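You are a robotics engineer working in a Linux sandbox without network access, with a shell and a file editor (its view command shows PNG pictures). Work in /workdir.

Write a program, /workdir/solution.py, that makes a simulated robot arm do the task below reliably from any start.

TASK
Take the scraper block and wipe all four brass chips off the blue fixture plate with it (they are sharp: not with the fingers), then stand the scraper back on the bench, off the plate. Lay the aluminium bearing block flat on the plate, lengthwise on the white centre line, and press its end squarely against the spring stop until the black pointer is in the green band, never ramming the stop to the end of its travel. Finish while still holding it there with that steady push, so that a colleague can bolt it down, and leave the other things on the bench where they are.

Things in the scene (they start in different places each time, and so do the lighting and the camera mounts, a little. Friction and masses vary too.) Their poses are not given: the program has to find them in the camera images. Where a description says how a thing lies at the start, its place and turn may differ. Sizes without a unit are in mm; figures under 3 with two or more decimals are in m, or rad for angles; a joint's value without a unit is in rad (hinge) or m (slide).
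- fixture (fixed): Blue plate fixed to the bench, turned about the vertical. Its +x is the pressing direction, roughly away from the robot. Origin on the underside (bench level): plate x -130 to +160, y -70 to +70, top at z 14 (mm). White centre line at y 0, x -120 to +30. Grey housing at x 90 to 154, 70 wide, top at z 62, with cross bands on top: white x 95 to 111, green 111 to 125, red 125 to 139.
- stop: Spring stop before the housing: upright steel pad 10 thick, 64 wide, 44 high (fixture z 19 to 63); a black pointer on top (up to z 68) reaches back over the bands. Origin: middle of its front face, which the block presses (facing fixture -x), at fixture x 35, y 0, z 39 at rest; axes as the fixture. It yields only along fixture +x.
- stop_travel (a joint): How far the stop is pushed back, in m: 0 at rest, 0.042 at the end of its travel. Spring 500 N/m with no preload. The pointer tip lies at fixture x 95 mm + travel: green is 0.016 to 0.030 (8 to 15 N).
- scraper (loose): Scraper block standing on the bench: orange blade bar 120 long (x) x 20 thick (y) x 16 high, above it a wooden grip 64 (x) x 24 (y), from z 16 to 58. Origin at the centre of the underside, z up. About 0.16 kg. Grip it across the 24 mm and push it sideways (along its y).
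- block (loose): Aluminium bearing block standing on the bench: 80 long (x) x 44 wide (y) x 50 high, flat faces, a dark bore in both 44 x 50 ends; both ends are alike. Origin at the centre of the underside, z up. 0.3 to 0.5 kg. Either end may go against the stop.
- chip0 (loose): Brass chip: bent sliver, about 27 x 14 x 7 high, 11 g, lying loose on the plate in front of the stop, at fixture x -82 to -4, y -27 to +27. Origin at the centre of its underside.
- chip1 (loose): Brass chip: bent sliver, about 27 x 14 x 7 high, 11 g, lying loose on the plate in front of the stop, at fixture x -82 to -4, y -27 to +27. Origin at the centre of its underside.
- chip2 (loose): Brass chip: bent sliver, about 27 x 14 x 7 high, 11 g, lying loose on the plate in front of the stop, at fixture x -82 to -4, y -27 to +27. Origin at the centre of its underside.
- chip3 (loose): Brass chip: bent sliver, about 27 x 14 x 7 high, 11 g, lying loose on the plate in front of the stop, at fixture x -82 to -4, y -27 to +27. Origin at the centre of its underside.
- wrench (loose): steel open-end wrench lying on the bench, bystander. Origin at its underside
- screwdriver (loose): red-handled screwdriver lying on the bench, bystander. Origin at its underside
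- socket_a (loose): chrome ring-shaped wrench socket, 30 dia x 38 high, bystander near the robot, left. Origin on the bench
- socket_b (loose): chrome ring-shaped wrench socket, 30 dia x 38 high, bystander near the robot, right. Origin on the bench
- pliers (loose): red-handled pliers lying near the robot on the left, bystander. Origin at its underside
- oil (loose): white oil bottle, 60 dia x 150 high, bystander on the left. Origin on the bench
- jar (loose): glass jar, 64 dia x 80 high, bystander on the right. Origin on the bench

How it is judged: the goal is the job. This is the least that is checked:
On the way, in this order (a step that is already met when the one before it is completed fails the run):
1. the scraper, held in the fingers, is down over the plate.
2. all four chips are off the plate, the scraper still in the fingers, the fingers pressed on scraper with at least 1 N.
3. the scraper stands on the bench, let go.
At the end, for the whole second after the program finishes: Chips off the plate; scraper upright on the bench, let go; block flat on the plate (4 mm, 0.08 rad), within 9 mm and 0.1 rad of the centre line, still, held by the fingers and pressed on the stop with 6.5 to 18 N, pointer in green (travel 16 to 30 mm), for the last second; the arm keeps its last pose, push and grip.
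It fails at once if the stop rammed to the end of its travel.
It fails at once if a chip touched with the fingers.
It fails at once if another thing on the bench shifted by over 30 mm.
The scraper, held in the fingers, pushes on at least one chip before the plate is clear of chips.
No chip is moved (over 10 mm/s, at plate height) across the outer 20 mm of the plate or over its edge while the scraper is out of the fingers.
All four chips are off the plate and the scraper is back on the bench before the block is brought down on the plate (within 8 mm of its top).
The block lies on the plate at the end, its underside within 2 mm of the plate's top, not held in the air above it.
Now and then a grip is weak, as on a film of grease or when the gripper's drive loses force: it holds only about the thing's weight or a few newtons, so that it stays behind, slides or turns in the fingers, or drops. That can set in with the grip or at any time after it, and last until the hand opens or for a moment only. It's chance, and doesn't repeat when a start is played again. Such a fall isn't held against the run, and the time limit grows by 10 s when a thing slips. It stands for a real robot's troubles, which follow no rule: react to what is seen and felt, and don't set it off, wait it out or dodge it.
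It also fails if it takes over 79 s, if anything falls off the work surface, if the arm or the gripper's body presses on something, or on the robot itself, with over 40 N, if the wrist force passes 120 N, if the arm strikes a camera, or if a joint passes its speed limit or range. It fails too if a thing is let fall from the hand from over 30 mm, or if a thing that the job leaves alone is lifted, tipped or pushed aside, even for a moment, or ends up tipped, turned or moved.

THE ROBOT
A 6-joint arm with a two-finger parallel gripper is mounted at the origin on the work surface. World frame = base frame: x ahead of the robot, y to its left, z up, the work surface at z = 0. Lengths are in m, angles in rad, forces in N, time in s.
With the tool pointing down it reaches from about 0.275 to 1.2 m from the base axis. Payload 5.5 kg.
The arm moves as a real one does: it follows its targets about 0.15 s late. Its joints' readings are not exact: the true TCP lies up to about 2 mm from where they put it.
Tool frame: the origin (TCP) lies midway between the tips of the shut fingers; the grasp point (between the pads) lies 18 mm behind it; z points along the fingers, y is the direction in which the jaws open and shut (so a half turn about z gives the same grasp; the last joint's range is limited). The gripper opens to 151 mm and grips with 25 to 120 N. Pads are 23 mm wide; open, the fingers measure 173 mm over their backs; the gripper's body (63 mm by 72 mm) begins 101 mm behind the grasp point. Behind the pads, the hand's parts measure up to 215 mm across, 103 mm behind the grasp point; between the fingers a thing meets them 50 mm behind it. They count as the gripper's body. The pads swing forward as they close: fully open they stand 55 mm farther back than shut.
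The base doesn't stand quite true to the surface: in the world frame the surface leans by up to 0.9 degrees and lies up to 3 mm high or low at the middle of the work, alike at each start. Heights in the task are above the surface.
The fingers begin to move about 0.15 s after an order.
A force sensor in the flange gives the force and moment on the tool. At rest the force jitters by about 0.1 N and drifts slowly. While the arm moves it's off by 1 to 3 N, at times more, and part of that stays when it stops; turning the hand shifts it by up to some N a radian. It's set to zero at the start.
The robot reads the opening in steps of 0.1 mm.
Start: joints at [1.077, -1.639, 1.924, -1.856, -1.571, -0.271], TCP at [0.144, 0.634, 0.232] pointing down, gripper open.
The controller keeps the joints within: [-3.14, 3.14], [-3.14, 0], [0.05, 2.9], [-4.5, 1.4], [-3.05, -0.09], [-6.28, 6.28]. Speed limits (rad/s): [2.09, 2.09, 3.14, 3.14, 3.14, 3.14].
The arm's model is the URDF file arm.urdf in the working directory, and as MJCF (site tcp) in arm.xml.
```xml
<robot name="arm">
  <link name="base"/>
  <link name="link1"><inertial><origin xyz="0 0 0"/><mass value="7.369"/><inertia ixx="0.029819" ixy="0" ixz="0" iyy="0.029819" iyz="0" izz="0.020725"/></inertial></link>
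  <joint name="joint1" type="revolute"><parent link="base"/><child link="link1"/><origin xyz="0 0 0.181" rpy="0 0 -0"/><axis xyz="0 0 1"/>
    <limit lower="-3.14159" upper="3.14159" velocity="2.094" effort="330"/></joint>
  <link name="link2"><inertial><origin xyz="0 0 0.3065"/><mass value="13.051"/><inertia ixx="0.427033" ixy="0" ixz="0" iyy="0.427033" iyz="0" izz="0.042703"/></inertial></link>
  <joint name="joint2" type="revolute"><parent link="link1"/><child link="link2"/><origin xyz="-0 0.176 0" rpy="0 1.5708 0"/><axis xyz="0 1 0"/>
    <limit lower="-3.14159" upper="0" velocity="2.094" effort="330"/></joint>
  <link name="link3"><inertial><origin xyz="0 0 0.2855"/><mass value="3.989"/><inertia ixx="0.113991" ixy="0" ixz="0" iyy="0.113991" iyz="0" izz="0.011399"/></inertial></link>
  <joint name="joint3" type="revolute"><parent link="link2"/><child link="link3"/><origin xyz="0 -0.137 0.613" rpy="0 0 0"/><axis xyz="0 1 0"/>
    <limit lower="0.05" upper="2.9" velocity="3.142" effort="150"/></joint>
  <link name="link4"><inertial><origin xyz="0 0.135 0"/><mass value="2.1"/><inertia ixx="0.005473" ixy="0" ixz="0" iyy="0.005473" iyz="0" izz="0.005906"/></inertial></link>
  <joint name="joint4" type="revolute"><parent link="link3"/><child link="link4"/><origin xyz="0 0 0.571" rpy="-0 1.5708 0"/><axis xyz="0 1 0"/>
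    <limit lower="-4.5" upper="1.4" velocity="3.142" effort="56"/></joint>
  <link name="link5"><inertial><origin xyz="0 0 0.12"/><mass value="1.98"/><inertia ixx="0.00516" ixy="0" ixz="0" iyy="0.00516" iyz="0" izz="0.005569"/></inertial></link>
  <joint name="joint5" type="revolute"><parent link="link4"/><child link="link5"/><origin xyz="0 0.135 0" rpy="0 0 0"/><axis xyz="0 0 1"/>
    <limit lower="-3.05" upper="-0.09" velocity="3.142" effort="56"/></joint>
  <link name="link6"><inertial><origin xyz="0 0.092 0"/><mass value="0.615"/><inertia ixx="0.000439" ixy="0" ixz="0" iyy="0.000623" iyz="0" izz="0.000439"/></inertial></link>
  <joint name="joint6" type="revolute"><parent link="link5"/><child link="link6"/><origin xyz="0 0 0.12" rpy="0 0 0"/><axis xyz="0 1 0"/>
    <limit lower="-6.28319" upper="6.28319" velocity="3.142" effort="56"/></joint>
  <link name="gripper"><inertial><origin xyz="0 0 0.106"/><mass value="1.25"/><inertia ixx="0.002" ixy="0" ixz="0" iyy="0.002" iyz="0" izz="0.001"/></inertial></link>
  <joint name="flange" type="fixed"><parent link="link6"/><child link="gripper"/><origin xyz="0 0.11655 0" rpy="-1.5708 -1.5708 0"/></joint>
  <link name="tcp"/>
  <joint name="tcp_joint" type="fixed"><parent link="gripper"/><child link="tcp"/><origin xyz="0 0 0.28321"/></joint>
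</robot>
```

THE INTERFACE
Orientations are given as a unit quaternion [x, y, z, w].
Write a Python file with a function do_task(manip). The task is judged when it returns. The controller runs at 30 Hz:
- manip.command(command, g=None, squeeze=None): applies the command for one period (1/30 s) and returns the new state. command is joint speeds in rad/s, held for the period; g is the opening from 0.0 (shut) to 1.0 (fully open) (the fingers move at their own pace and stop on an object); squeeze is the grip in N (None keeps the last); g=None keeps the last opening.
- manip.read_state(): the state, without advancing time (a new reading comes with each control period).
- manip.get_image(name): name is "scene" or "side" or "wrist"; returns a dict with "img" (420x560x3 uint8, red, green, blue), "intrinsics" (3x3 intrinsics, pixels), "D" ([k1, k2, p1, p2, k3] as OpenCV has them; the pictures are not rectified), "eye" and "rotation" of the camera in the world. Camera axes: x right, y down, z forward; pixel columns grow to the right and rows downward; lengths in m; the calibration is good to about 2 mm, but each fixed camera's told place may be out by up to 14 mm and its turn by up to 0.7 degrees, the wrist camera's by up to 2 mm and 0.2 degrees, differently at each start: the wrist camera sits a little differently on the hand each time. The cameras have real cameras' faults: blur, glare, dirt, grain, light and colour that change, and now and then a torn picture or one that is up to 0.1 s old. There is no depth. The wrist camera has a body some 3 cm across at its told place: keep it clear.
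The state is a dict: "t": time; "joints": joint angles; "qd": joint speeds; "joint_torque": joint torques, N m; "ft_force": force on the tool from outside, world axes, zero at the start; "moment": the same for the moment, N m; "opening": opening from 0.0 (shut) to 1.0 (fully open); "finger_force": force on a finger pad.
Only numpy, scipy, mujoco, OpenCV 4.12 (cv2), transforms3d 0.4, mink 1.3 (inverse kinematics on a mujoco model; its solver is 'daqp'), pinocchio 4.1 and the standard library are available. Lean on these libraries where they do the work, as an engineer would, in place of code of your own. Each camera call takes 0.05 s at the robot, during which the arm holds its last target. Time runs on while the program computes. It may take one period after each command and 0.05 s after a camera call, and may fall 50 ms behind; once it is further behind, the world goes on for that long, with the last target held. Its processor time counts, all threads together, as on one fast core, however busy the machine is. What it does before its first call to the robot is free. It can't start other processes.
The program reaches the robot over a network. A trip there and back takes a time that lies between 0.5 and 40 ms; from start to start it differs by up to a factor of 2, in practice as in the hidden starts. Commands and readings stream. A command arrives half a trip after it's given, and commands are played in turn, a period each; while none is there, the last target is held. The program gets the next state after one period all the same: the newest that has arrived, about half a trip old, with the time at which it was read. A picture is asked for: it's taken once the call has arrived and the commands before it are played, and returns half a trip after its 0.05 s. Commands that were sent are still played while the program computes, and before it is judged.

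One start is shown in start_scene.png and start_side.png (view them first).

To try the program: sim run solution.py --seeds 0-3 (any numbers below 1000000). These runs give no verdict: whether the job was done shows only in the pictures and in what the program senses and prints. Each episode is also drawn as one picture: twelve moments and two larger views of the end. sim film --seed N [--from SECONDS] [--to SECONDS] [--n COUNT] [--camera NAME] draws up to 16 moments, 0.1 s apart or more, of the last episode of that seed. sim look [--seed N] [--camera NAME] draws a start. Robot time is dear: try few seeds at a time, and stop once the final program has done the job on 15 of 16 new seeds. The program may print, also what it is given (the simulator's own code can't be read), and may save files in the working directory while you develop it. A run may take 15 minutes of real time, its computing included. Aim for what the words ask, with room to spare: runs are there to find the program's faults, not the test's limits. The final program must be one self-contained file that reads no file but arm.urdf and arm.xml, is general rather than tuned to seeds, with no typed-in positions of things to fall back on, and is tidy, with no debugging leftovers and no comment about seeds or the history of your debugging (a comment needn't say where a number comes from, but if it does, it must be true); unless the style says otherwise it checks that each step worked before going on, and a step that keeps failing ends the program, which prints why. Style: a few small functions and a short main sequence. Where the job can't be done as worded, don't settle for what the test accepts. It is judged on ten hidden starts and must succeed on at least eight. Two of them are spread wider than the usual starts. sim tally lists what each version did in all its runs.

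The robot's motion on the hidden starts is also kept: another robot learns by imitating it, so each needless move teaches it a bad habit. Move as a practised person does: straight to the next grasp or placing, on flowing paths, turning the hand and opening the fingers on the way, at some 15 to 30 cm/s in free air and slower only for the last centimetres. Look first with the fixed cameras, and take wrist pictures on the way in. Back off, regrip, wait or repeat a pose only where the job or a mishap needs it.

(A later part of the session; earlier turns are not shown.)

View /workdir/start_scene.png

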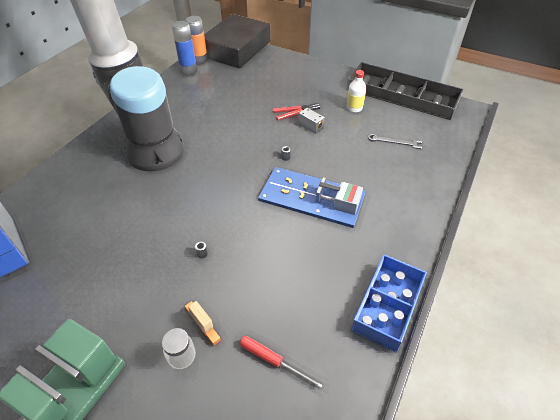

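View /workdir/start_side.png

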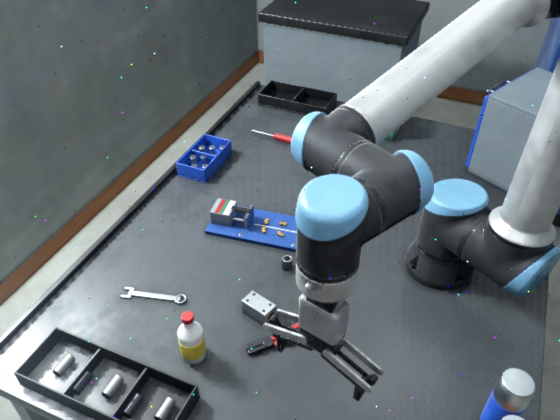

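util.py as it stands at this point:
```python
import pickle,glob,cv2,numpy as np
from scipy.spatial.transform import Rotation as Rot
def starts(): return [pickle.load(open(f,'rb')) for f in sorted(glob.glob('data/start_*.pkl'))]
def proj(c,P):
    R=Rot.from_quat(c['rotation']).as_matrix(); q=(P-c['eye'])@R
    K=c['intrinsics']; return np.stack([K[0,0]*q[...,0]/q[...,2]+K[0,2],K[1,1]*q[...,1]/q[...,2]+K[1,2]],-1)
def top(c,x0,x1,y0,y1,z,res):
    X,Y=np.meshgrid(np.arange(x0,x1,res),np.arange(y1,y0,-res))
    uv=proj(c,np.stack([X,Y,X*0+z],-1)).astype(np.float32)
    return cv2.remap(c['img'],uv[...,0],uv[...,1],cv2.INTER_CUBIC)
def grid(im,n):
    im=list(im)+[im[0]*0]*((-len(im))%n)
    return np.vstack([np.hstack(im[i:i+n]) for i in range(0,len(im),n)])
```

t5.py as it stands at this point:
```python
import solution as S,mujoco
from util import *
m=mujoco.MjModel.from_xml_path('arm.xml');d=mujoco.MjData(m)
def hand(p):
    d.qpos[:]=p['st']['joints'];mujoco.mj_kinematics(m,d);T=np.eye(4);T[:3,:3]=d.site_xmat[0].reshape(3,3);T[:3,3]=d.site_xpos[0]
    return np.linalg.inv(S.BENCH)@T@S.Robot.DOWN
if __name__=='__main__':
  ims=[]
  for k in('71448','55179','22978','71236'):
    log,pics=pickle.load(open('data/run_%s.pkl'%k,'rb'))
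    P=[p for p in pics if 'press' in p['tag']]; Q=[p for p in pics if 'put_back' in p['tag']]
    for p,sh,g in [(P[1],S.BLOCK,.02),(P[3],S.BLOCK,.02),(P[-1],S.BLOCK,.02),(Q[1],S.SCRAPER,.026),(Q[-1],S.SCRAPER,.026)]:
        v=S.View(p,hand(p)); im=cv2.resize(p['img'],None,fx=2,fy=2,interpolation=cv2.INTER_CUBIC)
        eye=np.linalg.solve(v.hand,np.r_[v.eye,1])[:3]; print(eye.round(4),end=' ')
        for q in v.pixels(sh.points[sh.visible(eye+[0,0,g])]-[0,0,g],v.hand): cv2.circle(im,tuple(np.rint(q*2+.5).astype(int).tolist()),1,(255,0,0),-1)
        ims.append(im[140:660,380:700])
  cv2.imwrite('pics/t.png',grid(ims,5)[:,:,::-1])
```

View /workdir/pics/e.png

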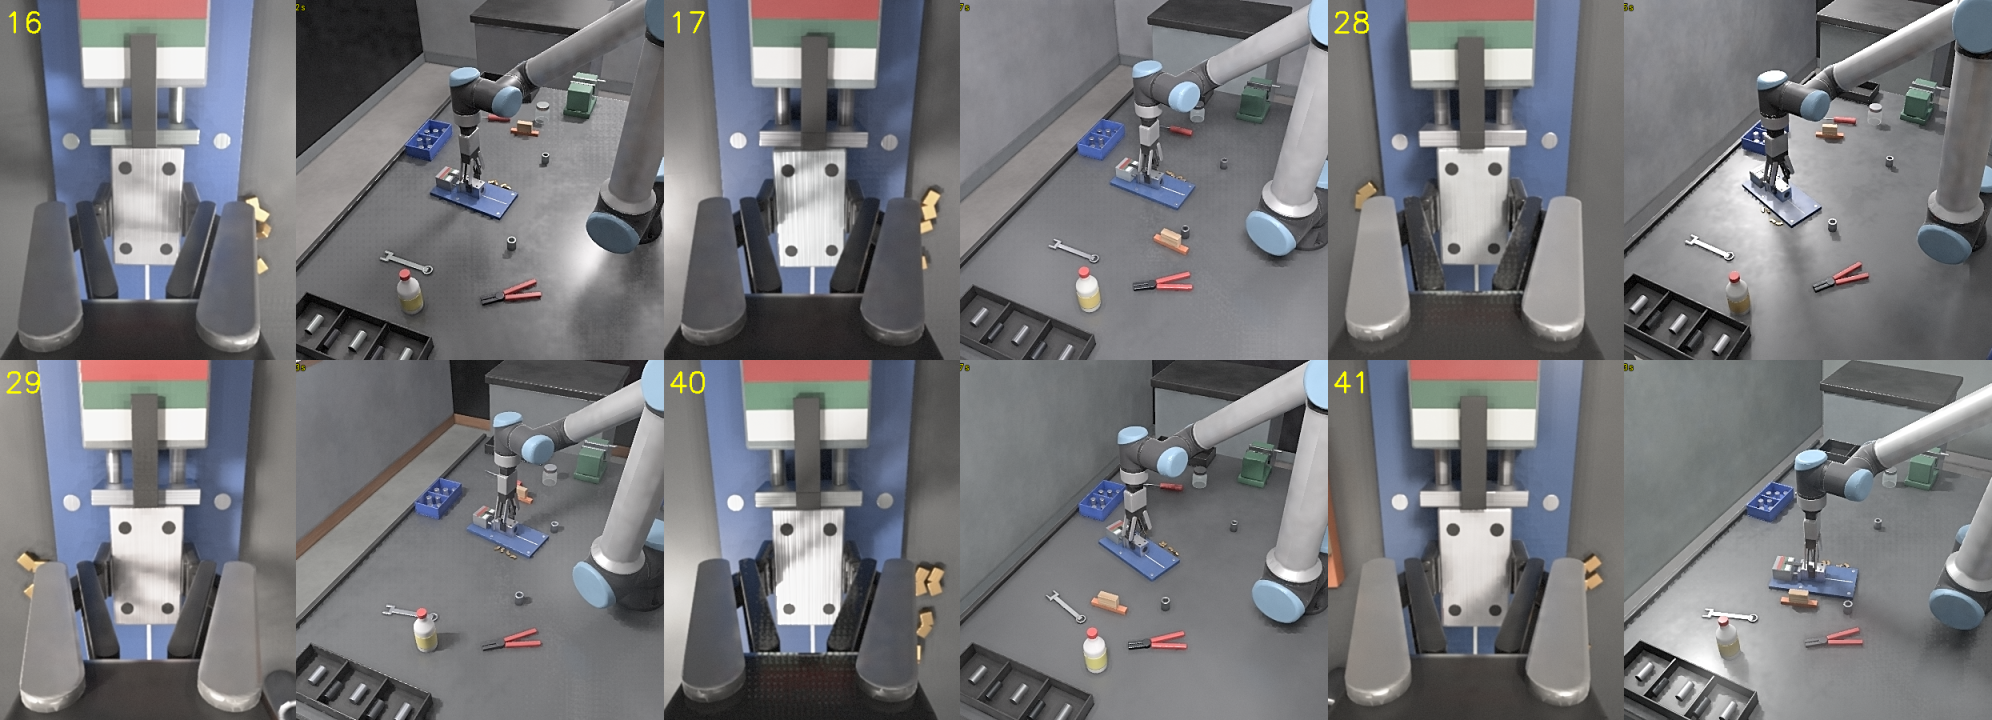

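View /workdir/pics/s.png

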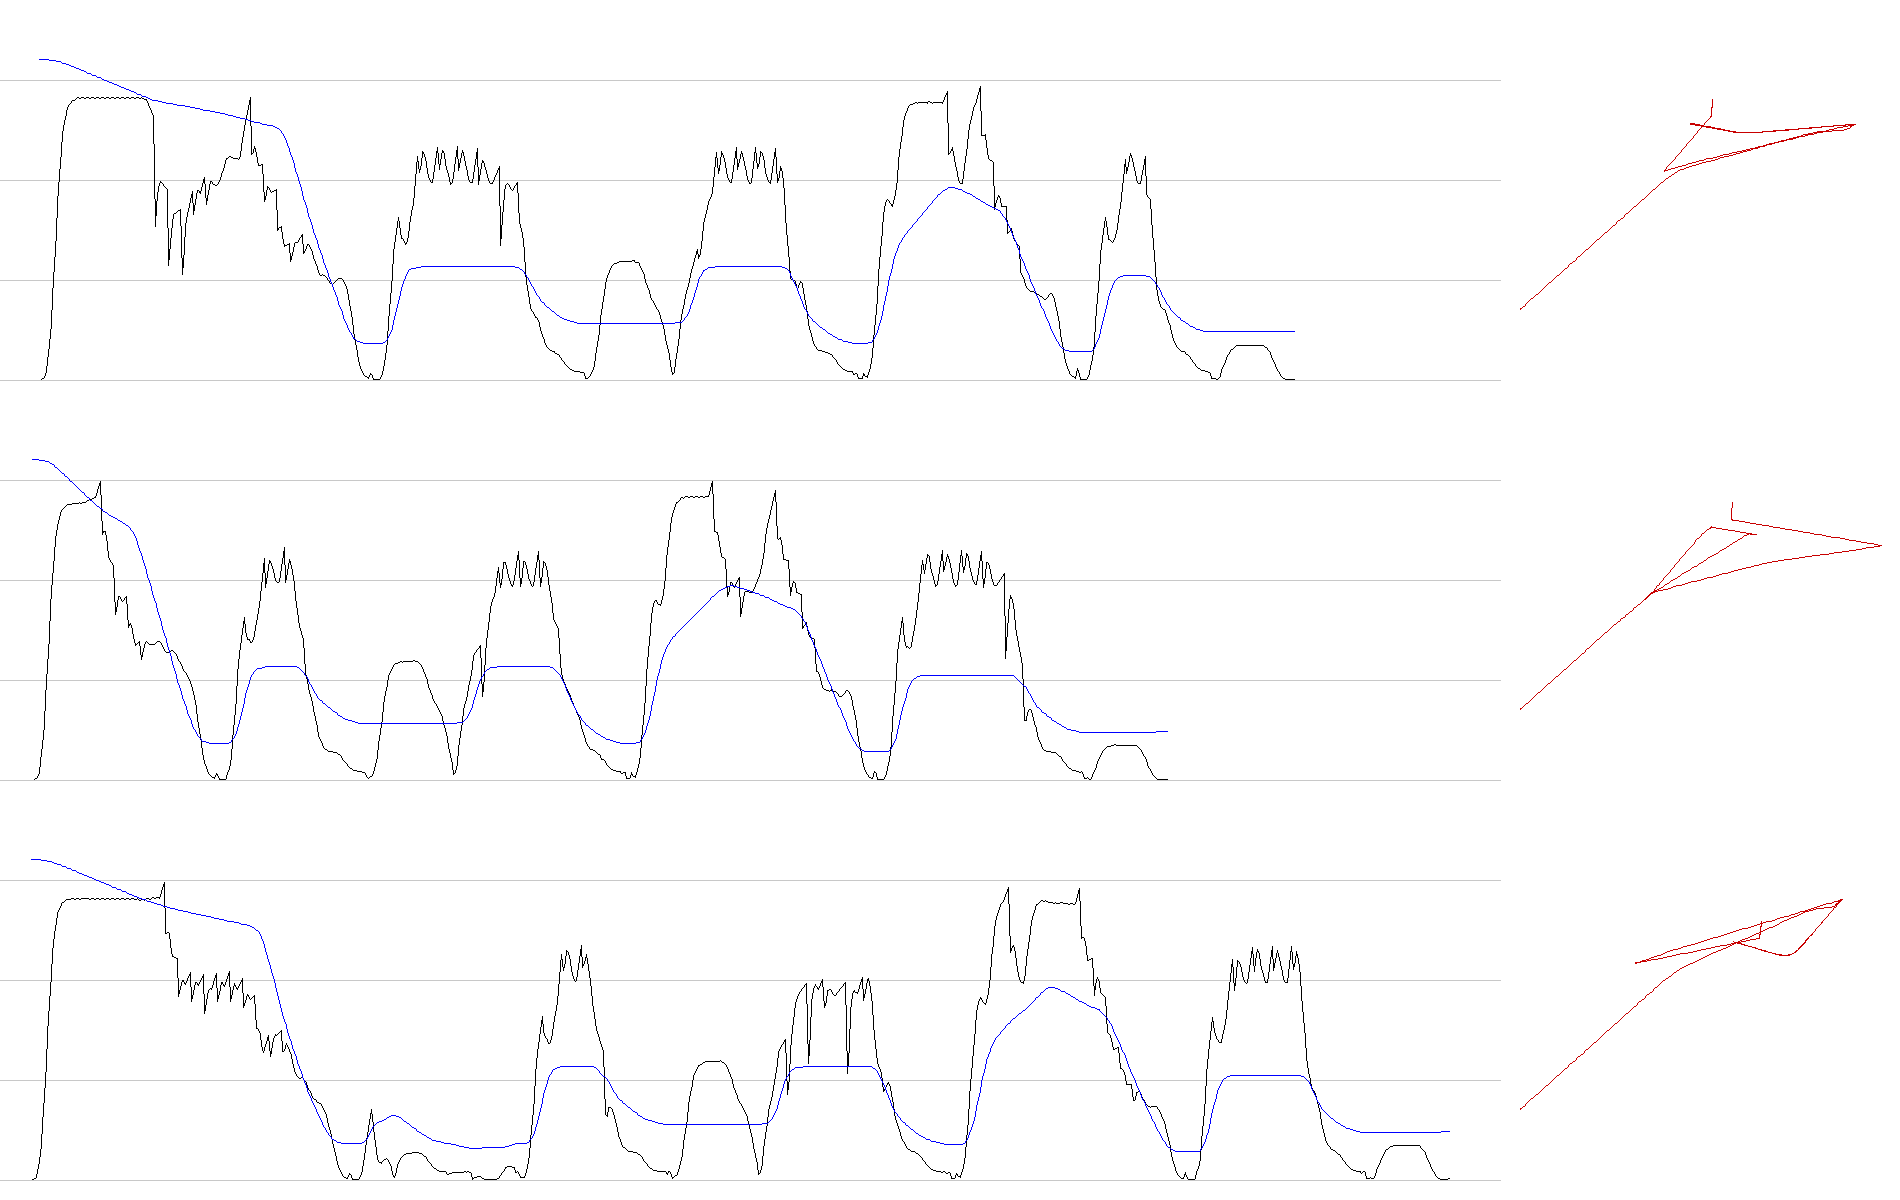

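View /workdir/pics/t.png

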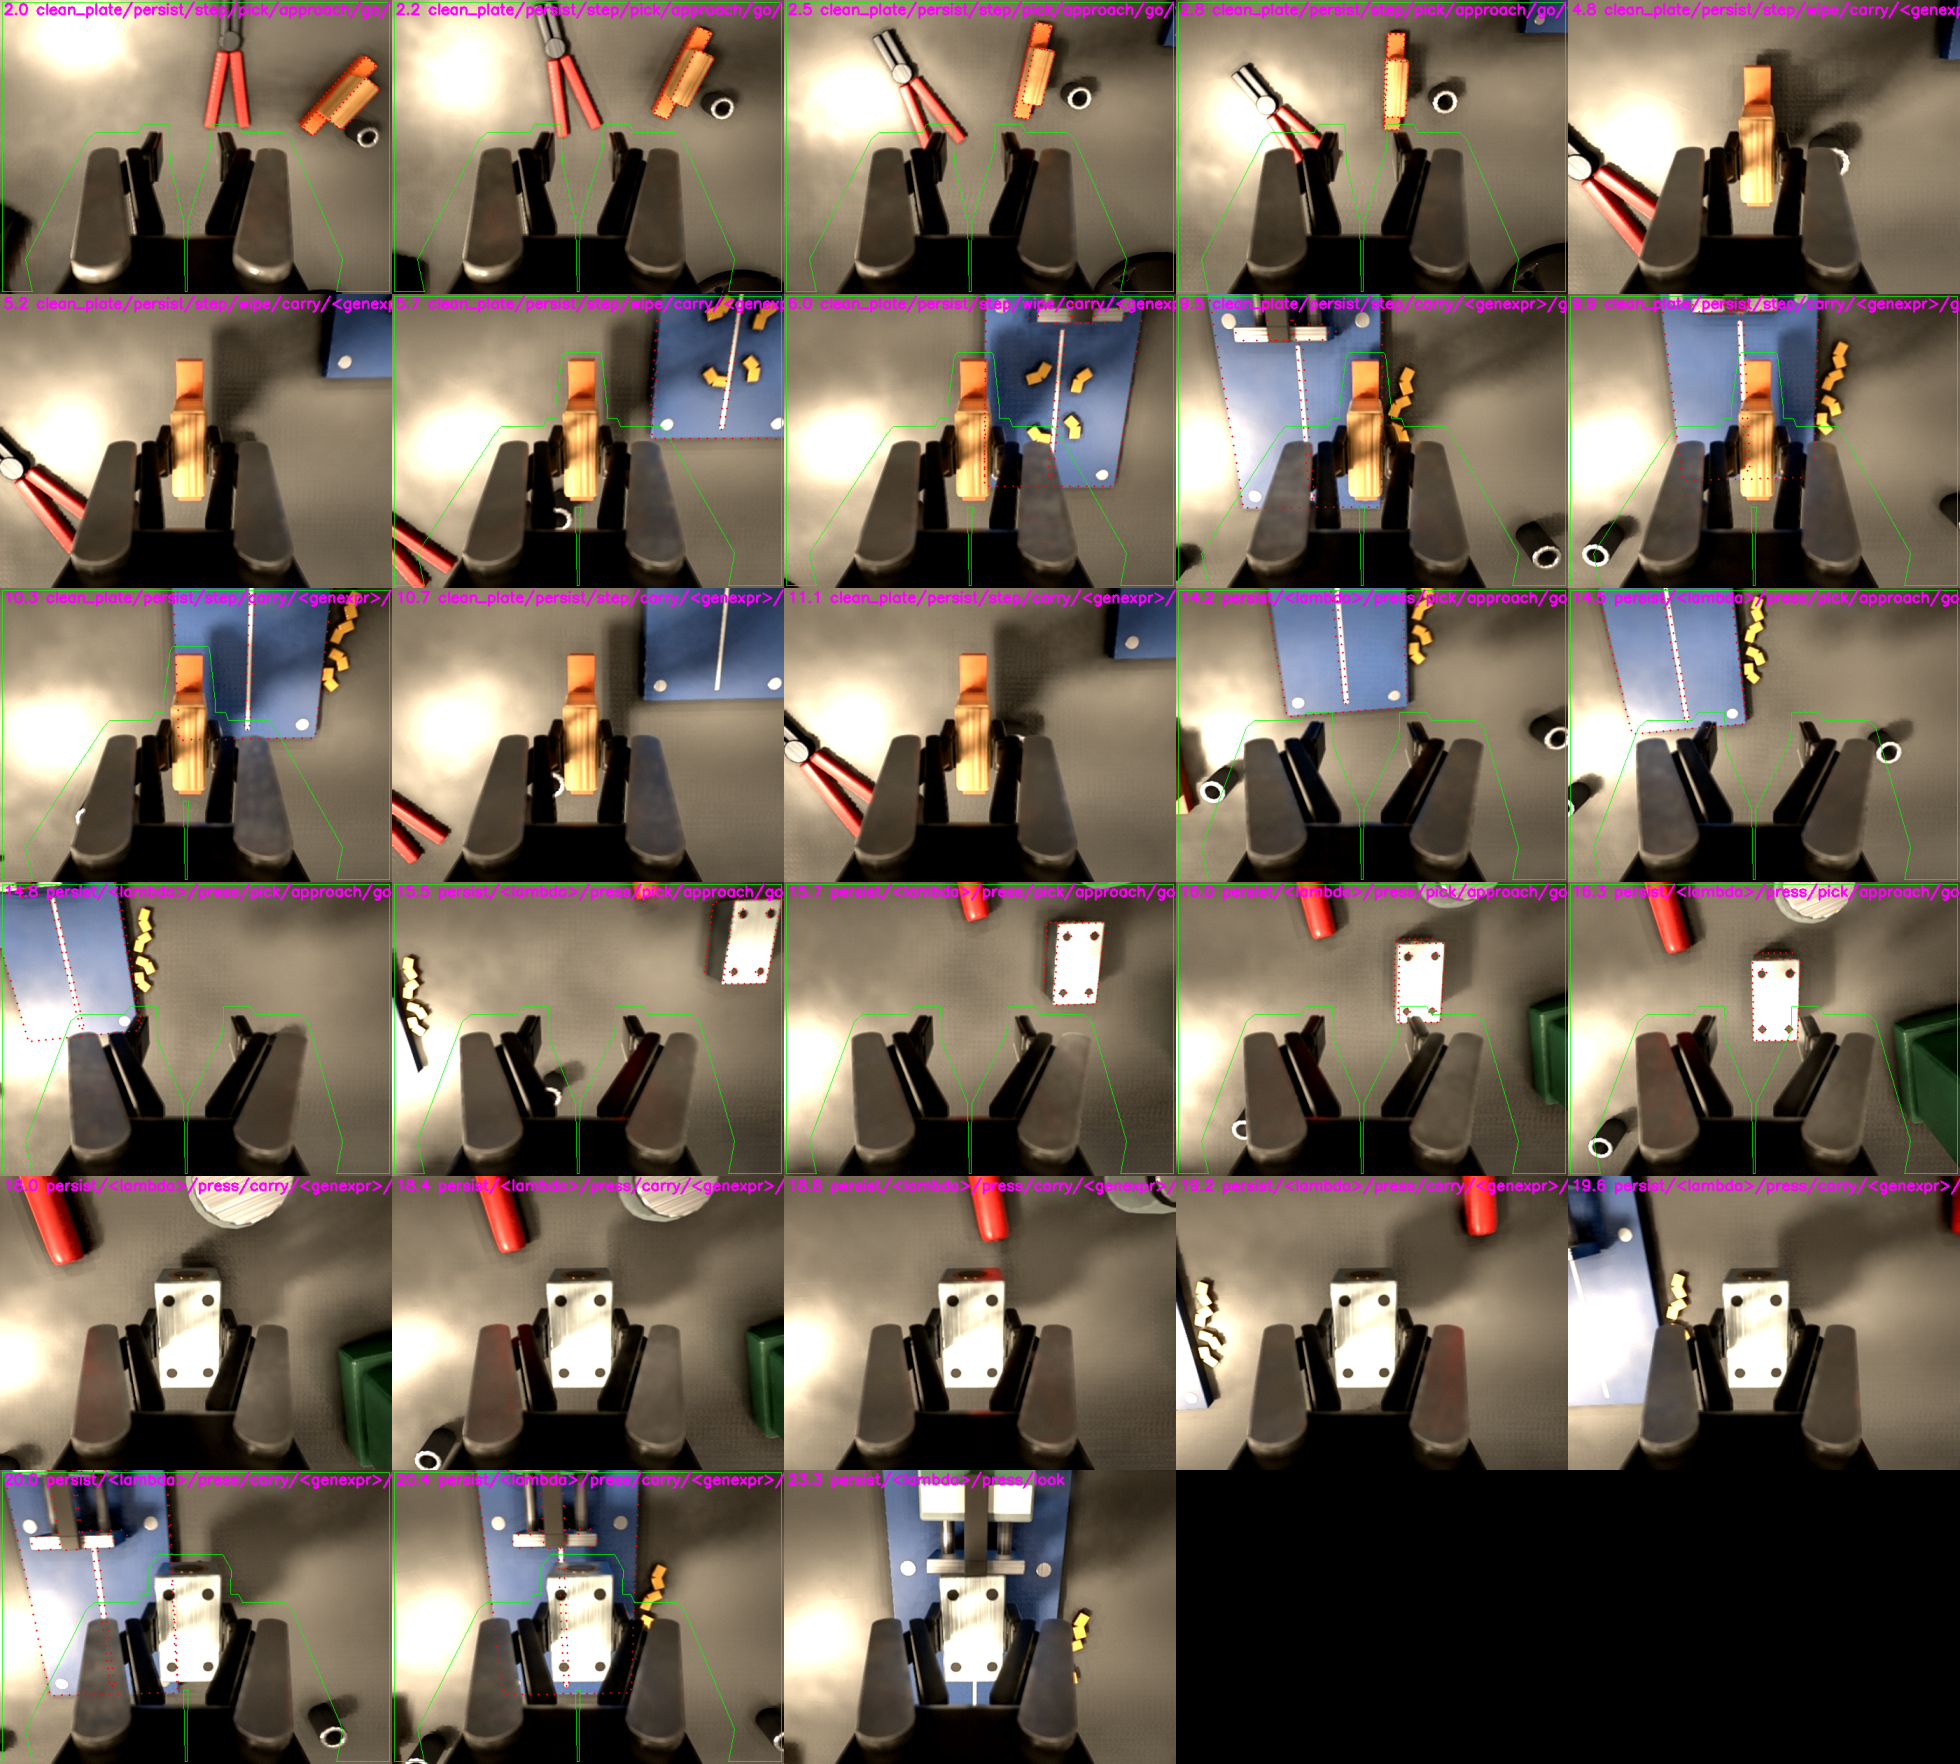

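```bash
cd /workdir; python - <<'E'
from util import *; from t5 import hand
for fn in sorted(glob.glob('data/run_*')):
    log,pics=pickle.load(open(fn,'rb'))
    f=np.array([l['ft_force'][2] for l in log]); d=np.array([f[i]-np.median(f[max(0,i-11):i+1]) for i in range(len(f))])
    tag=[l['tag'] for l in log]
    td=[d[i] for i in range(len(f)-3) if all('touch_down' in t for t in tag[i:i+3])]
    gr=[d[i] for i in range(len(f)) if 'grip/go' in tag[i] or 'grip/settle' in tag[i]]
    free=[d[i] for i in range(len(f)) if 'approach' in tag[i]]
    ff=[l['finger_force'] for l in log if 'carry' in l['tag']]
    print(fn,*['%.1f'%max(x or [0]) for x in(td,gr,free)],'ff5%% %.1f'%np.percentile(ff or [0],5))
E
```

```bash
cd /workdir; cat solution.py
```

```text
data/run_17410.pkl 1.8 0.7 2.3 ff5% 33.1
data/run_17691.pkl 3.8 1.1 2.9 ff5% 32.7
data/run_195.pkl 1.1 2.2 3.0 ff5% 24.2
data/run_20714.pkl 2.2 4.9 2.3 ff5% 31.9
data/run_2184.pkl 1.7 1.9 2.1 ff5% 17.5
data/run_22978.pkl 2.0 1.0 0.0 ff5% 0.0
data/run_27794.pkl 1.3 1.0 2.6 ff5% 32.5
data/run_34343.pkl 1.8 1.0 2.7 ff5% 32.8
data/run_36731.pkl 1.9 0.0 0.0 ff5% 0.0
data/run_39239.pkl 2.1 1.3 2.9 ff5% 32.2
data/run_40486.pkl 1.5 1.4 2.4 ff5% 31.9
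data/run_47745.pkl 3.6 1.3 1.9 ff5% 16.1
data/run_47748.pkl 1.1 1.3 2.7 ff5% 0.0
data/run_47751.pkl 3.0 1.7 2.5 ff5% 32.6
data/run_55179.pkl 2.9 1.7 0.0 ff5% 0.0
data/run_71236.pkl 2.2 1.3 0.0 ff5% 0.0
data/run_71448.pkl 1.9 0.8 0.0 ff5% 0.0
data/run_94929.pkl 1.4 1.1 3.1 ff5% 32.2
```

```text
"""Wipe the chips off the fixture plate, then press the bearing block on the spring stop.

Positions are in the bench frame (the base frame levelled to the work surface).
A pose is (x, y, z, yaw); the hand's has a fifth entry, its tilt about the jaw axis.
"""
import itertools
from collections import deque

import cv2
import mink
import mujoco
import numpy as np
from scipy.spatial.transform import Rotation

cv2.setNumThreads(1)

DT = 1 / 30
# The work surface in the base frame, measured by touching it with the fingertips.
BENCH = np.eye(4)
BENCH[:3, :3] = Rotation.from_euler("xy", [0.00115, 0.0086]).as_matrix()
BENCH[2, 3] = 0.0039

FAST, EASY, NEAR, SLOW, CREEP = 0.28, 0.2, 0.13, 0.028, 0.008  # m/s
TURN = 1.2                # rad/s
FULL_OPENING = 0.151
PLAY = 0.018              # how much wider than a thing the fingers open
SQUEEZE = 32.0            # N; low enough for a thing to give in the fingers if it lands hard
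CARRY = 0.055             # a carried thing's underside clears the sockets
PLATE_TOP, PLATE_SIDE = 0.014, 0.070
STOP_FACE, SPRING, GREEN_MIDDLE = 0.035, 500.0, 0.023
PLATE_DRAG = 1.0          # N of the push that goes into friction on the plate
WIPE_X = -0.040           # the blade spans the chips and passes 15 mm before the stop
CAMERA_HEIGHT = 0.223     # of the wrist camera above the fingertips
SURE = 3.0                # summed edge score at which a thing needs no more pictures
TRIES = 6


class Mishap(Exception):
    """A step went wrong and may be tried again."""


class Failure(Exception):
    """The job can't go on."""


def matrix(pose):
    """Homogeneous matrix of a pose."""
    frame = np.eye(4)
    frame[:3, :3] = Rotation.from_euler("ZY", np.r_[pose, 0][3:5]).as_matrix()
    frame[:3, 3] = pose[:3]
    return frame


def offset(pose, x=0.0, y=0.0, z=0.0):
    """The pose moved along its own level axes."""
    c, s = np.cos(pose[3]), np.sin(pose[3])
    return pose[:4] + np.array([c * x - s * y, s * x + c * y, z, 0])


def local(pose, point):
    """A point in the frame of a pose."""
    return matrix(pose)[:3, :3].T @ (point[:3] - pose[:3])


# ---------------------------------------------------------------- seeing

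class Shape:
    """Boxes (x0, x1, y0, y1, z0, z1 in mm; flat ones are markings), sampled along their level edges."""

    def __init__(self, boxes, spacing=0.006):
        self.boxes = np.reshape(boxes, (-1, 3, 2)) / 1000
        self.solids = self.boxes[self.boxes[:, 2, 1] > self.boxes[:, 2, 0]]
        samples = set()
        for box, along in itertools.product(self.boxes, (0, 1)):
            count = max(1, round(np.ptp(box[along]) / spacing))
            axes = list(box)
            axes[along] = np.linspace(*box[along], 2 * count + 1)[1::2]
            samples |= {(*point, along) for point in itertools.product(*axes)}
        samples = np.array(sorted(samples))
        self.points, self.along_y = samples[:, :3], samples[:, 3] > 0

    def visible(self, eye):
        """Which samples the shape itself doesn't hide from an eye in its own frame."""
        slabs = self.solids + [3e-4, -3e-4] - self.points[:, None, :, None]
        hits = slabs / (eye - self.points + 1e-9)[:, None, :, None]
        enter, leave = hits.min(3).max(2), hits.max(3).min(2)
        return ~((enter < leave) & (leave > 0)).any(1)


SCRAPER = Shape([(-60, 60, -10, 10, 0, 16), (-32, 32, -12, 12, 16, 58)])
TOPPLED_SCRAPER = Shape([(-60, 60, -32, -16, 2, 22), (-32, 32, -16, 26, 0, 24)])  # its grip points along +y
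BLOCK = Shape([(-40, 40, -22, 22, 0, 50)]
              + [(x - 3.5, x + 3.5, y - 3.5, y + 3.5, 50, 50) for x in (-28, 28) for y in (-13, 13)])
STOP_BOXES = [(35, 45, -32, 32, 19, 63), (35, 95, -8, 8, 63, 68)]
STOP = Shape(STOP_BOXES, spacing=0.003)
FIXTURE = Shape([(-130, 160, -70, 70, 0, 14), (-120, 30, -2.5, 2.5, 14, 14), (90, 154, -35, 35, 14, 62),
                 (111, 125, -32, 32, 62, 62), (125, 139, -32, 32, 62, 62)] + STOP_BOXES, spacing=0.009)


class View:
    """A picture, with a mask of what the hand doesn't hide. mount is the wrist camera's frame in the hand."""

    def __init__(self, shot, mount=None):
        self.image = shot["img"].astype(np.float32)
        if np.any(shot["D"]):
            self.image = cv2.undistort(self.image, shot["intrinsics"], shot["D"])
        camera = np.eye(4)
        camera[:3, :3], camera[:3, 3] = Rotation.from_quat(shot["rotation"]).as_matrix(), shot["eye"]
        self.camera = np.linalg.inv(BENCH) @ camera
        self.eye = self.camera[:3, 3]
        self.hand = None if mount is None else self.camera @ np.linalg.inv(mount)
        self.projection = shot["intrinsics"] @ np.linalg.inv(self.camera)[:3]
        self.mask = np.pad(np.ones(np.subtract(self.image.shape[:2], 6), np.uint8), 3)

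    def pixels(self, points, frame=np.eye(4)):
        rays = np.c_[points, np.ones(len(points))] @ (self.projection @ frame).T
        return rays[:, :2] / rays[:, 2:]

    def hide(self, boxes, frame, margin=0.004):
        corners = [corner for box in np.add(boxes, [-margin, margin]) for corner in itertools.product(*box)]
        cv2.fillConvexPoly(self.mask, cv2.convexHull(self.pixels(corners, frame).astype(np.int32)), 0)

    def plan(self, origin, size, cell):
        """The picture and its mask, laid on the level grid whose first cell is at the pose origin."""
        grid = matrix(origin)[:, [0, 1, 3]] * [cell, cell, 1]
        warp = self.projection @ grid, tuple(int(n) for n in size)
        return (cv2.warpPerspective(self.image, *warp, flags=cv2.INTER_LINEAR | cv2.WARP_INVERSE_MAP,
                                    borderMode=cv2.BORDER_REPLICATE),
                cv2.warpPerspective(self.mask, *warp, flags=cv2.INTER_NEAREST | cv2.WARP_INVERSE_MAP))


def edge_field(image, mask):
    """Edge normals as doubled-angle vectors, of length near 1 wherever an edge stands out of the grain."""
    image = cv2.GaussianBlur(image, (0, 0), 0.8)
    gx, gy = cv2.Sobel(image, -1, 1, 0), cv2.Sobel(image, -1, 0, 1)
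    xx, yy, xy = (cv2.transform(p, np.ones((1, 3))) for p in (gx * gx, gy * gy, gx * gy))
    weight = mask / (xx + yy + 4 * np.percentile((xx + yy)[::3, ::3], 35) + 300)
    return cv2.GaussianBlur(np.dstack([(xx - yy) * weight, 2 * xy * weight]), (0, 0), 0.7)


class Search:
    """A grid of poses round a guess, scored by how well a shape's edges fit the pictures added so far."""

    def __init__(self, shape, guess, reach, cell, turns):
        self.shape, self.guess, self.cell, self.turns = shape, np.array(guess, float), cell, turns
        self.half = np.rint(np.multiply(reach, (1, 1)) / cell).astype(int)
        self.size = 2 * self.half + 1
        self.x, self.y = np.meshgrid(*(cell * np.arange(-n, n + 1) for n in self.half))
        self.score = np.zeros((len(turns), *self.x.shape), np.float32)
        self.peak = 0.0

    def add(self, view):
        points, (nx, ny) = self.shape.points, self.size
        spins = np.exp(1j * self.turns)
        cells = spins[:, None] * (points[:, 0] + 1j * points[:, 1]) / self.cell
        cells = np.rint(np.stack([cells.real, cells.imag], -1)).astype(int)
        seen = np.array([self.shape.visible(local(self.guess + [0, 0, 0, turn], view.eye)) for turn in self.turns])
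        score = np.zeros_like(self.score)
        for z in np.unique(points[seen.any(0), 2]):
            level = points[:, 2] == z
            low, high = cells[:, level].min((0, 1)) - 3, cells[:, level].max((0, 1)) + 3
            origin = offset(self.guess, *(low - self.half) * self.cell, z)
            field = edge_field(*view.plan(origin, high - low + self.size, self.cell))
            for k, normal in enumerate(spins ** 2):
                fit = cv2.transform(field, np.array([[normal.real, normal.imag]]))
                used = level & seen[k]
                for (i, j), along_y in zip(cells[k, used] - low, self.shape.along_y[used]):
                    (np.add if along_y else np.subtract)(score[k], fit[j:j + ny, i:i + nx], out=score[k])
        self.score += score / seen.sum(1)[:, None, None]
        return self

    def best(self, bonus=0.0):
        """The best pose; its score is left in peak."""
        score = self.score + bonus
        k, j, i = np.unravel_index(score.argmax(), score.shape)
        self.peak = float(score[k, j, i])
        return offset(self.guess, self.x[j, i], self.y[j, i]) + [0, 0, 0, self.turns[k]]

    def near(self, pose, x, y):
        """Which grid places lie within the ranges x and y in the frame of pose."""
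        start = local(pose, self.guess)
        places = start[0] + 1j * start[1] + (self.x + 1j * self.y) * np.exp(1j * (self.guess[3] - pose[3]))
        return (x[0] < places.real) & (places.real < x[1]) & (y[0] < places.imag) & (places.imag < y[1])

    def tints(self, view, z):
        """How much orange, and how much of any strong colour, shows round each grid place at height z (0 to 1)."""
        image, _ = view.plan(offset(self.guess, *-self.half * self.cell, z), self.size, self.cell)
        image = cv2.GaussianBlur(image, (0, 0), 1) + 10
        hue, saturation, _ = cv2.split(cv2.cvtColor(image / np.median(image[::4, ::4], (0, 1)), cv2.COLOR_RGB2HSV))
        strong = np.clip((saturation - 0.12) / 0.15, 0, 1)
        orange, coloured = (cv2.GaussianBlur(tint, (0, 0), 0.01 / self.cell)
                            for tint in (strong * (abs(hue - 26) < 14), strong))
        return np.minimum(orange / 0.2, 1), coloured


class Thing:
    """Something on the bench, whose pose is refined from wrist pictures."""

    def __init__(self, name, shape, width=0.0, grip_height=0.0):
        self.name, self.shape, self.width, self.grip_height = name, shape, width, grip_height
        self.height = shape.solids[:, 2].max()
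        self.pose = self.search = None

    def expect(self, pose):
        swing = 0.08 if self.shape is FIXTURE else 0.24
        self.pose = np.array(pose, float)
        self.search = Search(self.shape, pose, 0.036, 0.0012, np.linspace(-swing, swing, 17))

    def worth_a_look(self, hand):
        """Whether the thing needs more pictures and lies in the wrist camera's sight."""
        x, y, z = local(hand, self.pose)
        return self.search.peak < SURE and -0.12 < x < 0.12 and abs(y) < 0.5 * (CAMERA_HEIGHT - z)

    def see(self, view):
        search = self.search.add(view)
        self.pose = search.best(bonus=-0.05 * (search.x ** 2 + search.y ** 2) / 0.03 ** 2)


def survey(robot, fixture, scraper, block):
    """Find the three things roughly with the scene camera."""
    shots = [robot.manip.get_image("scene") for _ in range(3)]
    view = View(dict(shots[0], img=np.sort([shot["img"] for shot in shots], 0)[1]))
    ahead, turns = (0.56, 0, 0, 0), np.arange(-np.pi / 2, np.pi / 2, 0.1)

    def choose(thing, search, bonus=0.0):
        thing.expect(search.best(bonus))
        if search.peak < 0.25:
            raise Failure(f"the {thing.name} is not to be seen")

    choose(fixture, Search(FIXTURE, ahead, (0.22, 0.3), 0.003, np.arange(-0.9, 0.91, 0.04)).add(view))
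    search = Search(SCRAPER, ahead, (0.27, 0.56), 0.003, turns).add(view)
    taken = search.near(fixture.pose, (-0.14, 0.17), (-0.08, 0.08))
    choose(scraper, search, 0.3 * search.tints(view, 0.02)[0] - taken)
    taken |= search.near(scraper.pose, (-0.08, 0.08), (-0.04, 0.04))
    search = Search(BLOCK, ahead, (0.27, 0.56), 0.003, turns).add(view)
    choose(block, search, -0.5 * search.tints(view, 0.025)[1] - taken)


def sag_in_hand(view, thing):
    """How far the held thing has come to hang below its place in the fingers, by sliding or turning."""
    shape, pads = thing.shape, 0.018
    seen = shape.visible(np.linalg.solve(view.hand, np.r_[view.eye, 1])[:3] + [0, 0, thing.grip_height])
    drop, turn = (grid.reshape(-1, 1) for grid in np.meshgrid(np.arange(-0.002, 0.035, 0.002), np.linspace(-0.5, 0.5, 21)))
    upright_edges = np.ascontiguousarray(edge_field(view.image[:, :360], 1)[..., 0])
    score = 0.0
    for across, sign, shifts in ((True, -1, np.arange(-16, 17)), (False, 1, np.arange(-5, 6))):
        x, y, z = shape.points[seen & (shape.along_y == across)].T
        moved = (x + 1j * (z - thing.grip_height - pads)) * np.exp(1j * turn) + 1j * (pads - drop)
        points = np.c_[moved.real.ravel(), np.tile(y, len(moved)), moved.imag.ravel()]
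        pixels = view.pixels(points, view.hand).astype(np.float32).reshape(*moved.shape, 2)
        normal = np.float32([0, 1] if across else [1, 0])  # a few pixels' play, for an off-centre grip
        fits = [cv2.remap(upright_edges, pixels + normal * int(shift), None, cv2.INTER_LINEAR).mean(1) for shift in shifts]
        score = score + np.max(sign * np.array(fits), 0) / 2
    sag = (drop + shape.solids[:, 0].max() * np.abs(np.sin(turn))).ravel()
    sag -= 0.003  # rounded edges make a thing look a little farther off
    if score.max() - score[sag < 0.006].max() > 0.03: DEBUG.append((score.max() - score[sag < 0.006].max(), sag[score.argmax()]))
    return sag[score.argmax()] if score.max() > score[sag < 0.006].max() + 0.08 else 0.0


def chips_on_plate(view, fixture):
    """Whether anything brass-coloured shows on the plate in front of the stop."""
    image, mask = view.plan(offset(fixture.pose, -0.128, -0.068, PLATE_TOP), (160, 137), 0.001)
    for bolt in ((13, 13), (13, 123)):
        cv2.circle(mask, bolt, 9, 0, -1)
    red, green, blue = cv2.split(cv2.GaussianBlur(image, (0, 0), 1.5))
    brass = ((red - blue > 0.2 * red + 8) & (green - blue > 0.12 * red)).astype(np.uint8) & mask
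    return cv2.morphologyEx(brass, cv2.MORPH_OPEN, np.ones((6, 6), np.uint8), borderValue=0).any()


def stop_travel(view, fixture):
    """The stop's travel as it shows in the picture."""
    search = Search(STOP, offset(fixture.pose, 0.02), (0.024, 0.002), 0.0007, np.zeros(1)).add(view)
    return local(fixture.pose, search.best())[0]


DEBUG = []
# ---------------------------------------------------------------- moving

class Robot:
    """The hand follows a smoothed copy of a leading point, so that successive moves flow into each other."""

    SMOOTHING = np.hanning(15)[1:-1] / np.hanning(15).sum()
    DOWN = np.diag([1.0, -1.0, -1.0, 1.0])

    def __init__(self, manip):
        model = mujoco.MjModel.from_xml_path("arm.xml")
        self.target, self.actual = mink.Configuration(model), mink.Configuration(model)
        self.task = mink.FrameTask("tcp", "site", position_cost=1.0, orientation_cost=1.0)
        self.limits = [mink.ConfigurationLimit(model)]
        self.manip, self.state = manip, manip.read_state()
        self.target.update(self.state["joints"])
        self.forces = deque([self.state["ft_force"]], maxlen=12)
        self.opening, self.last_look = FULL_OPENING, -1.0
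        self.held = None
        self.havens = []  # free places where the held thing can be put down in trouble
        self.mount = np.linalg.inv(self.frame()) @ View(manip.get_image("wrist")).camera
        self.halt()

    def frame(self):
        """Where the hand is, as a matrix with z up the fingers."""
< truncated lines 301-368 >
...   if meanwhile and meanwhile():
                return True
        return False

    def look(self):
        """A wrist picture, with the hand and what it holds masked out."""
        view, half = View(self.manip.get_image("wrist"), self.mount), self.gap() / 2
        self.last_look = self.state["t"]
        pad = [(-0.012, 0.012), (half, half + 0.012), (0, 0.045)]
        knuckle = [(-0.02, 0.02), (half, half + 0.035), (0.045, 0.05)]
        root = [(-0.06, 0.02), (0.005, 0.04), (0.14, 0.15)]
        for part in ([pad], [knuckle, root]):
            view.hide(part, view.hand)
            view.hide(part, view.hand @ np.diag([1, -1, 1, 1]))
        if self.held:
            view.hide(self.held.shape.solids - [[0], [0], [self.held.grip_height]], view.hand)
        return view

    def check_grip(self):
        if self.held and self.state["finger_force"] < 0.7 * SQUEEZE:
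            raise Mishap(f"the grip on the {self.held.name} has gone weak")

    def watch(self, *things):
        """While moving: check the grip and take a wrist picture now and then, for the first thing in sight."""
        self.check_grip()
        if self.state["t"] - self.last_look < (0.35 if self.held else 0.22):
            return None
        thing = next((thing for thing in things if thing.worth_a_look(self.pose())), None)
        if not (thing or self.held):
            return None
        self.ahead += 0.9
        self.tick()
        view = self.look()
        self.ahead += 0.9
        if self.held and sag_in_hand(view, self.held) and sag_in_hand(self.look(), self.held):
            raise Mishap(f"the {self.held.name} has slipped in the fingers")
        if thing:
            thing.see(view)
        return view

    def close_on(self, width):
        """Shut the fingers. True if they hold something of that width firmly."""
        self.opening, firm = 0.0, 0
        for _ in range(25):
            self.tick()
            firm = firm + 1 if self.state["finger_force"] > 0.75 * SQUEEZE else 0
            if firm == 3:
                return abs(self.gap() - width) < 0.004
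        return False

    def let_go(self):
        self.held, self.opening = None, self.gap() + PLAY
        self.wait(0.13)

    def touch_down(self, goal, doubt=0.0):
        """Lower the hand to the pose goal until what it holds is felt to land; returns how much too high that is."""
        for height, speed in ((0.016 + doubt, NEAR), (0.003, SLOW), (-0.006, CREEP)):
            if self.go(np.r_[goal[:2], goal[2] + height, goal[3:]], speed, self.bumped):
                break
        self.halt()
        return self.lead[2] - goal[2]


# ---------------------------------------------------------------- handling

def approach(robot, thing, fixture):
    """Come in over the thing, opening the fingers and refining its pose on the way."""
    def watch():
        robot.watch(thing, fixture)

    if robot.lead[2] < 0.09:
        robot.go(np.r_[robot.lead[:2], 0.095, robot.lead[3]], EASY)
    robot.opening = thing.width + PLAY
    way = thing.pose[:2] - robot.lead[:2]
    if np.linalg.norm(way) > 0.15:
        height = 0.18 if robot.lead[2] > 0.18 else 0.12  # from high up the way may lead over the oil bottle
        middle = (robot.lead[:4] + thing.pose) / 2
        middle[:2] *= max(1.0, 0.45 / np.linalg.norm(middle[:2]))  # keep clear of the base
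        middle[2] = height + 0.02
        robot.go(middle, FAST, watch)
        short = np.r_[0.04 * way / np.linalg.norm(way), -height, 0]
        robot.go(lambda: thing.pose - short, FAST, watch)
    robot.go(lambda: offset(thing.pose, z=thing.height + 0.04), EASY, watch)
    robot.go(lambda: offset(thing.pose, z=thing.height + 0.005), NEAR, watch)


def pick(robot, thing, fixture):
    """Grip the thing across its width."""
    x, y, z = local(thing.pose, robot.lead)
    if not (abs(x) < 0.04 and abs(y) < 0.008 and z < thing.height):  # unless the fingers are round it already
        approach(robot, thing, fixture)
    if thing.search.peak < 0.25:
        raise Mishap(f"the {thing.name} doesn't show where it should be")
    grip(robot, offset(thing.pose, z=thing.grip_height), thing.width, thing.name)
    robot.held, robot.havens = thing, [thing.pose]


def grip(robot, goal, width, name):
    """Bring the fingers the last bit to goal and shut them."""
    def bumped():
        return robot.bumped(7.0)

    if robot.go(goal, 0.1, bumped) or robot.settle(bumped):
        robot.halt()
        raise Mishap(f"the fingers bumped into something at the {name}")
    if not robot.close_on(width):
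        raise Mishap(f"no firm grip on the {name}")


def carry(robot, fixture, place, turn_back=None):
    """Lift the held thing, take it round the stop to the pose place() and land it there.

    False, with the thing still in the air, if turn_back holds for two wrist pictures in a row.
    """
    thing, start = robot.held, robot.lead[:4] * [1, 1, 0, 1]
    inner, outer = sorted((local(fixture.pose, end) for end in (start, place())), key=lambda end: abs(end[1]))
    low = place()[2] + thing.grip_height + 0.016
    high = CARRY + thing.grip_height if np.linalg.norm((outer - inner)[:2]) > 0.03 else low

    def over(height):
        return lambda: np.r_[place()[:2], height, place()[3]]

    def watch():
        robot.havens[1:] = [place()]
        view = robot.watch(fixture)
        return view and turn_back and turn_back(view) and turn_back(robot.look())

    legs = [(offset(start, z=high), EASY), (over(high), FAST), (over(low), NEAR)]
    if abs(inner[1]) < PLATE_SIDE < abs(outer[1]) and outer[0] > inner[0]:  # the straight way may lead over the stop
        legs.insert(1, (offset(fixture.pose, inner[0], np.clip(outer[1], -0.1, 0.1), high), FAST))
    robot.last_look = robot.state["t"]
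    if any(robot.go(goal, speed, watch) for goal, speed in legs):
        return False
    error = robot.touch_down(offset(place(), z=thing.grip_height))
    DEBUG.append(("land", thing.name, error))
    robot.havens = []
    if abs(error) > 0.002:
        raise Mishap(f"the {thing.name} has moved in the fingers")
    return True


def put_down(robot):
    """Stand a badly held thing on the nearest free place."""
    thing = robot.held
    haven = min(robot.havens, key=lambda place: np.linalg.norm(place[:2] - robot.lead[:2]))
    goal = offset(haven, z=thing.grip_height + sag_in_hand(robot.look(), thing))
    if np.linalg.norm(haven[:2] - robot.lead[:2]) > 0.008:
        height = max(robot.lead[2], goal[2] - haven[2] + CARRY)
        robot.go(np.r_[robot.lead[:2], height, robot.lead[3]], EASY)
        robot.go(np.r_[goal[:2], height, goal[3]], EASY)
    robot.touch_down(goal, doubt=0.008)


def recover(robot, thing, fixture):
    """After a mishap: put down what is still held, find the thing again and stand it up if it fell over."""
    robot.brake()
    if robot.held and robot.havens:
        put_down(robot)
    if robot.held:
        place = robot.pose()[:4]
        x, y, _ = local(fixture.pose, place)
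        place[2] = PLATE_TOP if -0.13 < x < 0.16 and abs(y) < PLATE_SIDE else 0.0
        robot.let_go()
        robot.wait(0.25)
        thing.expect(place)
        thing.see(robot.look())
        if thing.search.peak > 0.25:
            return
    if find_again(robot, thing, fixture) is TOPPLED_SCRAPER:
        stand_up(robot, thing)
        if find_again(robot, thing, fixture) is TOPPLED_SCRAPER:
            raise Mishap("the scraper has fallen over again")


def find_again(robot, thing, fixture):
    """Rise over the place where the thing was lost and look for it; returns the shape it has there."""
    robot.opening = max(robot.opening, thing.width + PLAY)
    robot.wait(0.15)
    robot.go(np.r_[robot.lead[:2], max(0.1, robot.lead[2]), robot.lead[3:]], EASY)
    robot.go(offset(np.r_[thing.pose[:2], 0.17, robot.lead[3]], -0.02), EASY)
    views = [robot.look()]
    robot.settle()
    views.append(robot.look())
    shapes = [(thing.shape, np.pi / 2)] + [(TOPPLED_SCRAPER, np.pi)] * (thing.shape is SCRAPER)
    found = []
    for (shape, swing), level in itertools.product(shapes, (0.0, PLATE_TOP)):
        search = Search(shape, np.r_[thing.pose[:2], level, 0], 0.11, 0.0015, np.arange(-swing, swing, 0.06))
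        on_plate = search.near(fixture.pose, (-0.13, 0.035), (-0.075, 0.075))
        allowed = on_plate if level else ~search.near(fixture.pose, (-0.13, 0.16), (-0.07, 0.07))
        if allowed.any():
            for view in views:
                search.add(view)
            orange = 0.3 * search.tints(views[-1], level + 0.02)[0] * (thing.shape is SCRAPER)
            pose = search.best(orange - 9.0 * ~allowed)
            found.append((search.peak, pose, shape))
    DEBUG.append([f[:2] for f in found])
    score, pose, shape = max(found, key=lambda entry: entry[0])
    if score < 0.4:
        raise Failure(f"the {thing.name} is lost")
    thing.expect(pose)
    if shape is thing.shape:
        for view in views:
            thing.see(view)
    return shape


def stand_up(robot, scraper):
    """Take the toppled scraper by the ends of its grip, with the hand leaning, and roll it onto its blade."""
    place, lean = scraper.pose, np.pi / 4
    yaw = place[3] + np.pi / 2  # the hand's x points from blade to grip, or the other way after a half turn
    if np.cos(yaw - robot.lead[3]) < 0:
        yaw, lean = yaw - np.pi, -lean
    yaw = robot.lead[3] + (yaw - robot.lead[3] + np.pi) % (2 * np.pi) - np.pi

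    wrists = [offset(place, y=side * 0.4 * np.sin(lean))[:2] for side in (-1, 1)]
    if np.linalg.norm(wrists, axis=1).min() < 0.3:
        raise Failure("the scraper has fallen over where the hand can't lean to stand it up")

    def at(height, tilt):
        return np.r_[offset(place, z=height)[:3], yaw, tilt]

    robot.opening = 0.09
    robot.go(at(0.1, lean), EASY)
    robot.go(at(0.03, lean), NEAR)
    grip(robot, at(0.009, lean), 0.064, scraper.name)
    robot.go(at(0.05, lean), NEAR)
    robot.go(at(0.06, -lean), NEAR)
    robot.touch_down(at(0.032, -lean), doubt=0.005)
    robot.let_go()
    robot.wait(0.15)


def persist(robot, thing, fixture, step):
    """Carry out a step that needs the thing, recovering from mishaps."""
    trouble = None
    for _ in range(TRIES):
        try:
            if trouble:
                recover(robot, thing, fixture)
            return step()
        except Mishap as why:
            print(f"{robot.state['t']:.1f} s: {why}")
            trouble = why
    raise Failure(f"after {TRIES} tries, {trouble}")


# ---------------------------------------------------------------- the job

def starting_side(fixture, home, block):
    """The side of the plate to wipe from: the scraper's own, unless the block is in the chips' way."""
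    def room(pose):
        x, y, _ = local(fixture.pose, pose)
        return np.hypot(max(0, abs(x - WIPE_X) - 0.06), abs(y) - PLATE_SIDE)

    side = np.sign(local(fixture.pose, block.pose)[1])
    return side if room(block.pose) < min(0.1, room(home)) else -side


def wipe(robot, fixture, side):
    """Draw the blade across the plate from the given side, then ease it back from the edge."""
    def across(y, z=PLATE_TOP):
        return offset(fixture.pose, WIPE_X, -side * y, z)

    carry(robot, fixture, lambda: across(0.009 - PLATE_SIDE))
    skim = robot.lead[2] + 0.0006
    robot.go(offset(robot.lead, z=0.0006), SLOW)
    robot.go(across(PLATE_SIDE - 0.02, skim), 0.12)
    robot.go(across(PLATE_SIDE + 0.008, skim), 0.07)
    robot.wait(0.25)
    robot.go(across(PLATE_SIDE - 0.016, skim + 0.002), NEAR)
    robot.havens = [across(PLATE_SIDE - 0.016)]


def clean_plate(robot, fixture, scraper, block):
    """Wipe until no chip shows on the plate, and stand the scraper back where it was."""
    home, wipes, clean = None, 0, False

    def step():
        nonlocal home, wipes, clean
        if clean and np.linalg.norm((scraper.pose - home)[:3]) < 0.02:
            return  # it came to stand at home in a mishap
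        pick(robot, scraper, fixture)
        home = scraper.pose if home is None else home
        while robot.held:
            if not clean:
                if wipes == TRIES:
                    raise Failure("chips stay on the plate")
                wipe(robot, fixture, starting_side(fixture, home, block))
                wipes, clean = wipes + 1, True
            clean = carry(robot, fixture, lambda: home, turn_back=lambda view: chips_on_plate(view, fixture))
            if clean:
                robot.let_go()
            else:
                print("chips are left on the plate")

    persist(robot, scraper, fixture, step)


def slide(robot, distance, push):
    """Slide the held block along its length, resting lightly on the plate; stop early at a hard push()."""
    def too_hard():
        onward, downward = push()
        robot.lead = robot.lead + [0, 0, np.clip(6e-6 * (downward - 5.0), -4e-5, 8e-5), 0, 0]
        return distance > 0 and onward > 17.0

    goal = offset(robot.lead, distance)
    if robot.go(lambda: np.r_[goal[:2], robot.lead[2], goal[3]], 0.035, too_hard):
        robot.brake()
    for _ in range(20):
        robot.tick()
        too_hard()


def press(robot, fixture, block):
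    """Lay the block before the stop and push until the pointer is in the middle of the green."""
    touching, travel = STOP_FACE - 0.040, -0.012
    pick(robot, block, fixture)
    carry(robot, fixture, lambda: offset(fixture.pose, touching + travel, 0, PLATE_TOP))
    unloaded = np.median(robot.forces, 0)

    def push():
        force = unloaded - robot.force(3)
        return force @ matrix(fixture.pose)[:3, 0], -force[2]

    for _ in range(3):
        slide(robot, GREEN_MIDDLE - travel + 0.0005, push)
        moved = local(fixture.pose, robot.pose())[0] - touching
        seen = stop_travel(robot.look(), fixture)
        robot.tick()
        felt = (push()[0] - PLATE_DRAG) / SPRING
        travel = np.median([moved, seen, felt])
        DEBUG.append(("press", moved, seen, felt, push()[1]))
        if moved - travel > 0.008 or abs(felt - travel) > 0.007 or robot.state["finger_force"] < 0.7 * SQUEEZE:
            break
        if abs(travel - GREEN_MIDDLE) < 0.003:
            print(f"holding the block on the stop: {1000 * travel:.0f} mm, {SPRING * travel:.1f} N")
            return
    slide(robot, -max(travel, 0) - 0.005, push)
    raise Mishap("the push on the stop doesn't hold")


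def do_task(manip):
    robot = Robot(manip)
    fixture = Thing("fixture", FIXTURE)
    scraper = Thing("scraper", SCRAPER, width=0.024, grip_height=0.026)
    block = Thing("block", BLOCK, width=0.044, grip_height=0.020)
    try:
        survey(robot, fixture, scraper, block)
        clean_plate(robot, fixture, scraper, block)
        scene_error = fixture.pose - fixture.search.guess
        block.expect(block.pose + scene_error * [1, 1, 0, 0])
        persist(robot, block, fixture, lambda: press(robot, fixture, block))
    except Failure as why:
        print("stopped:", why)
```

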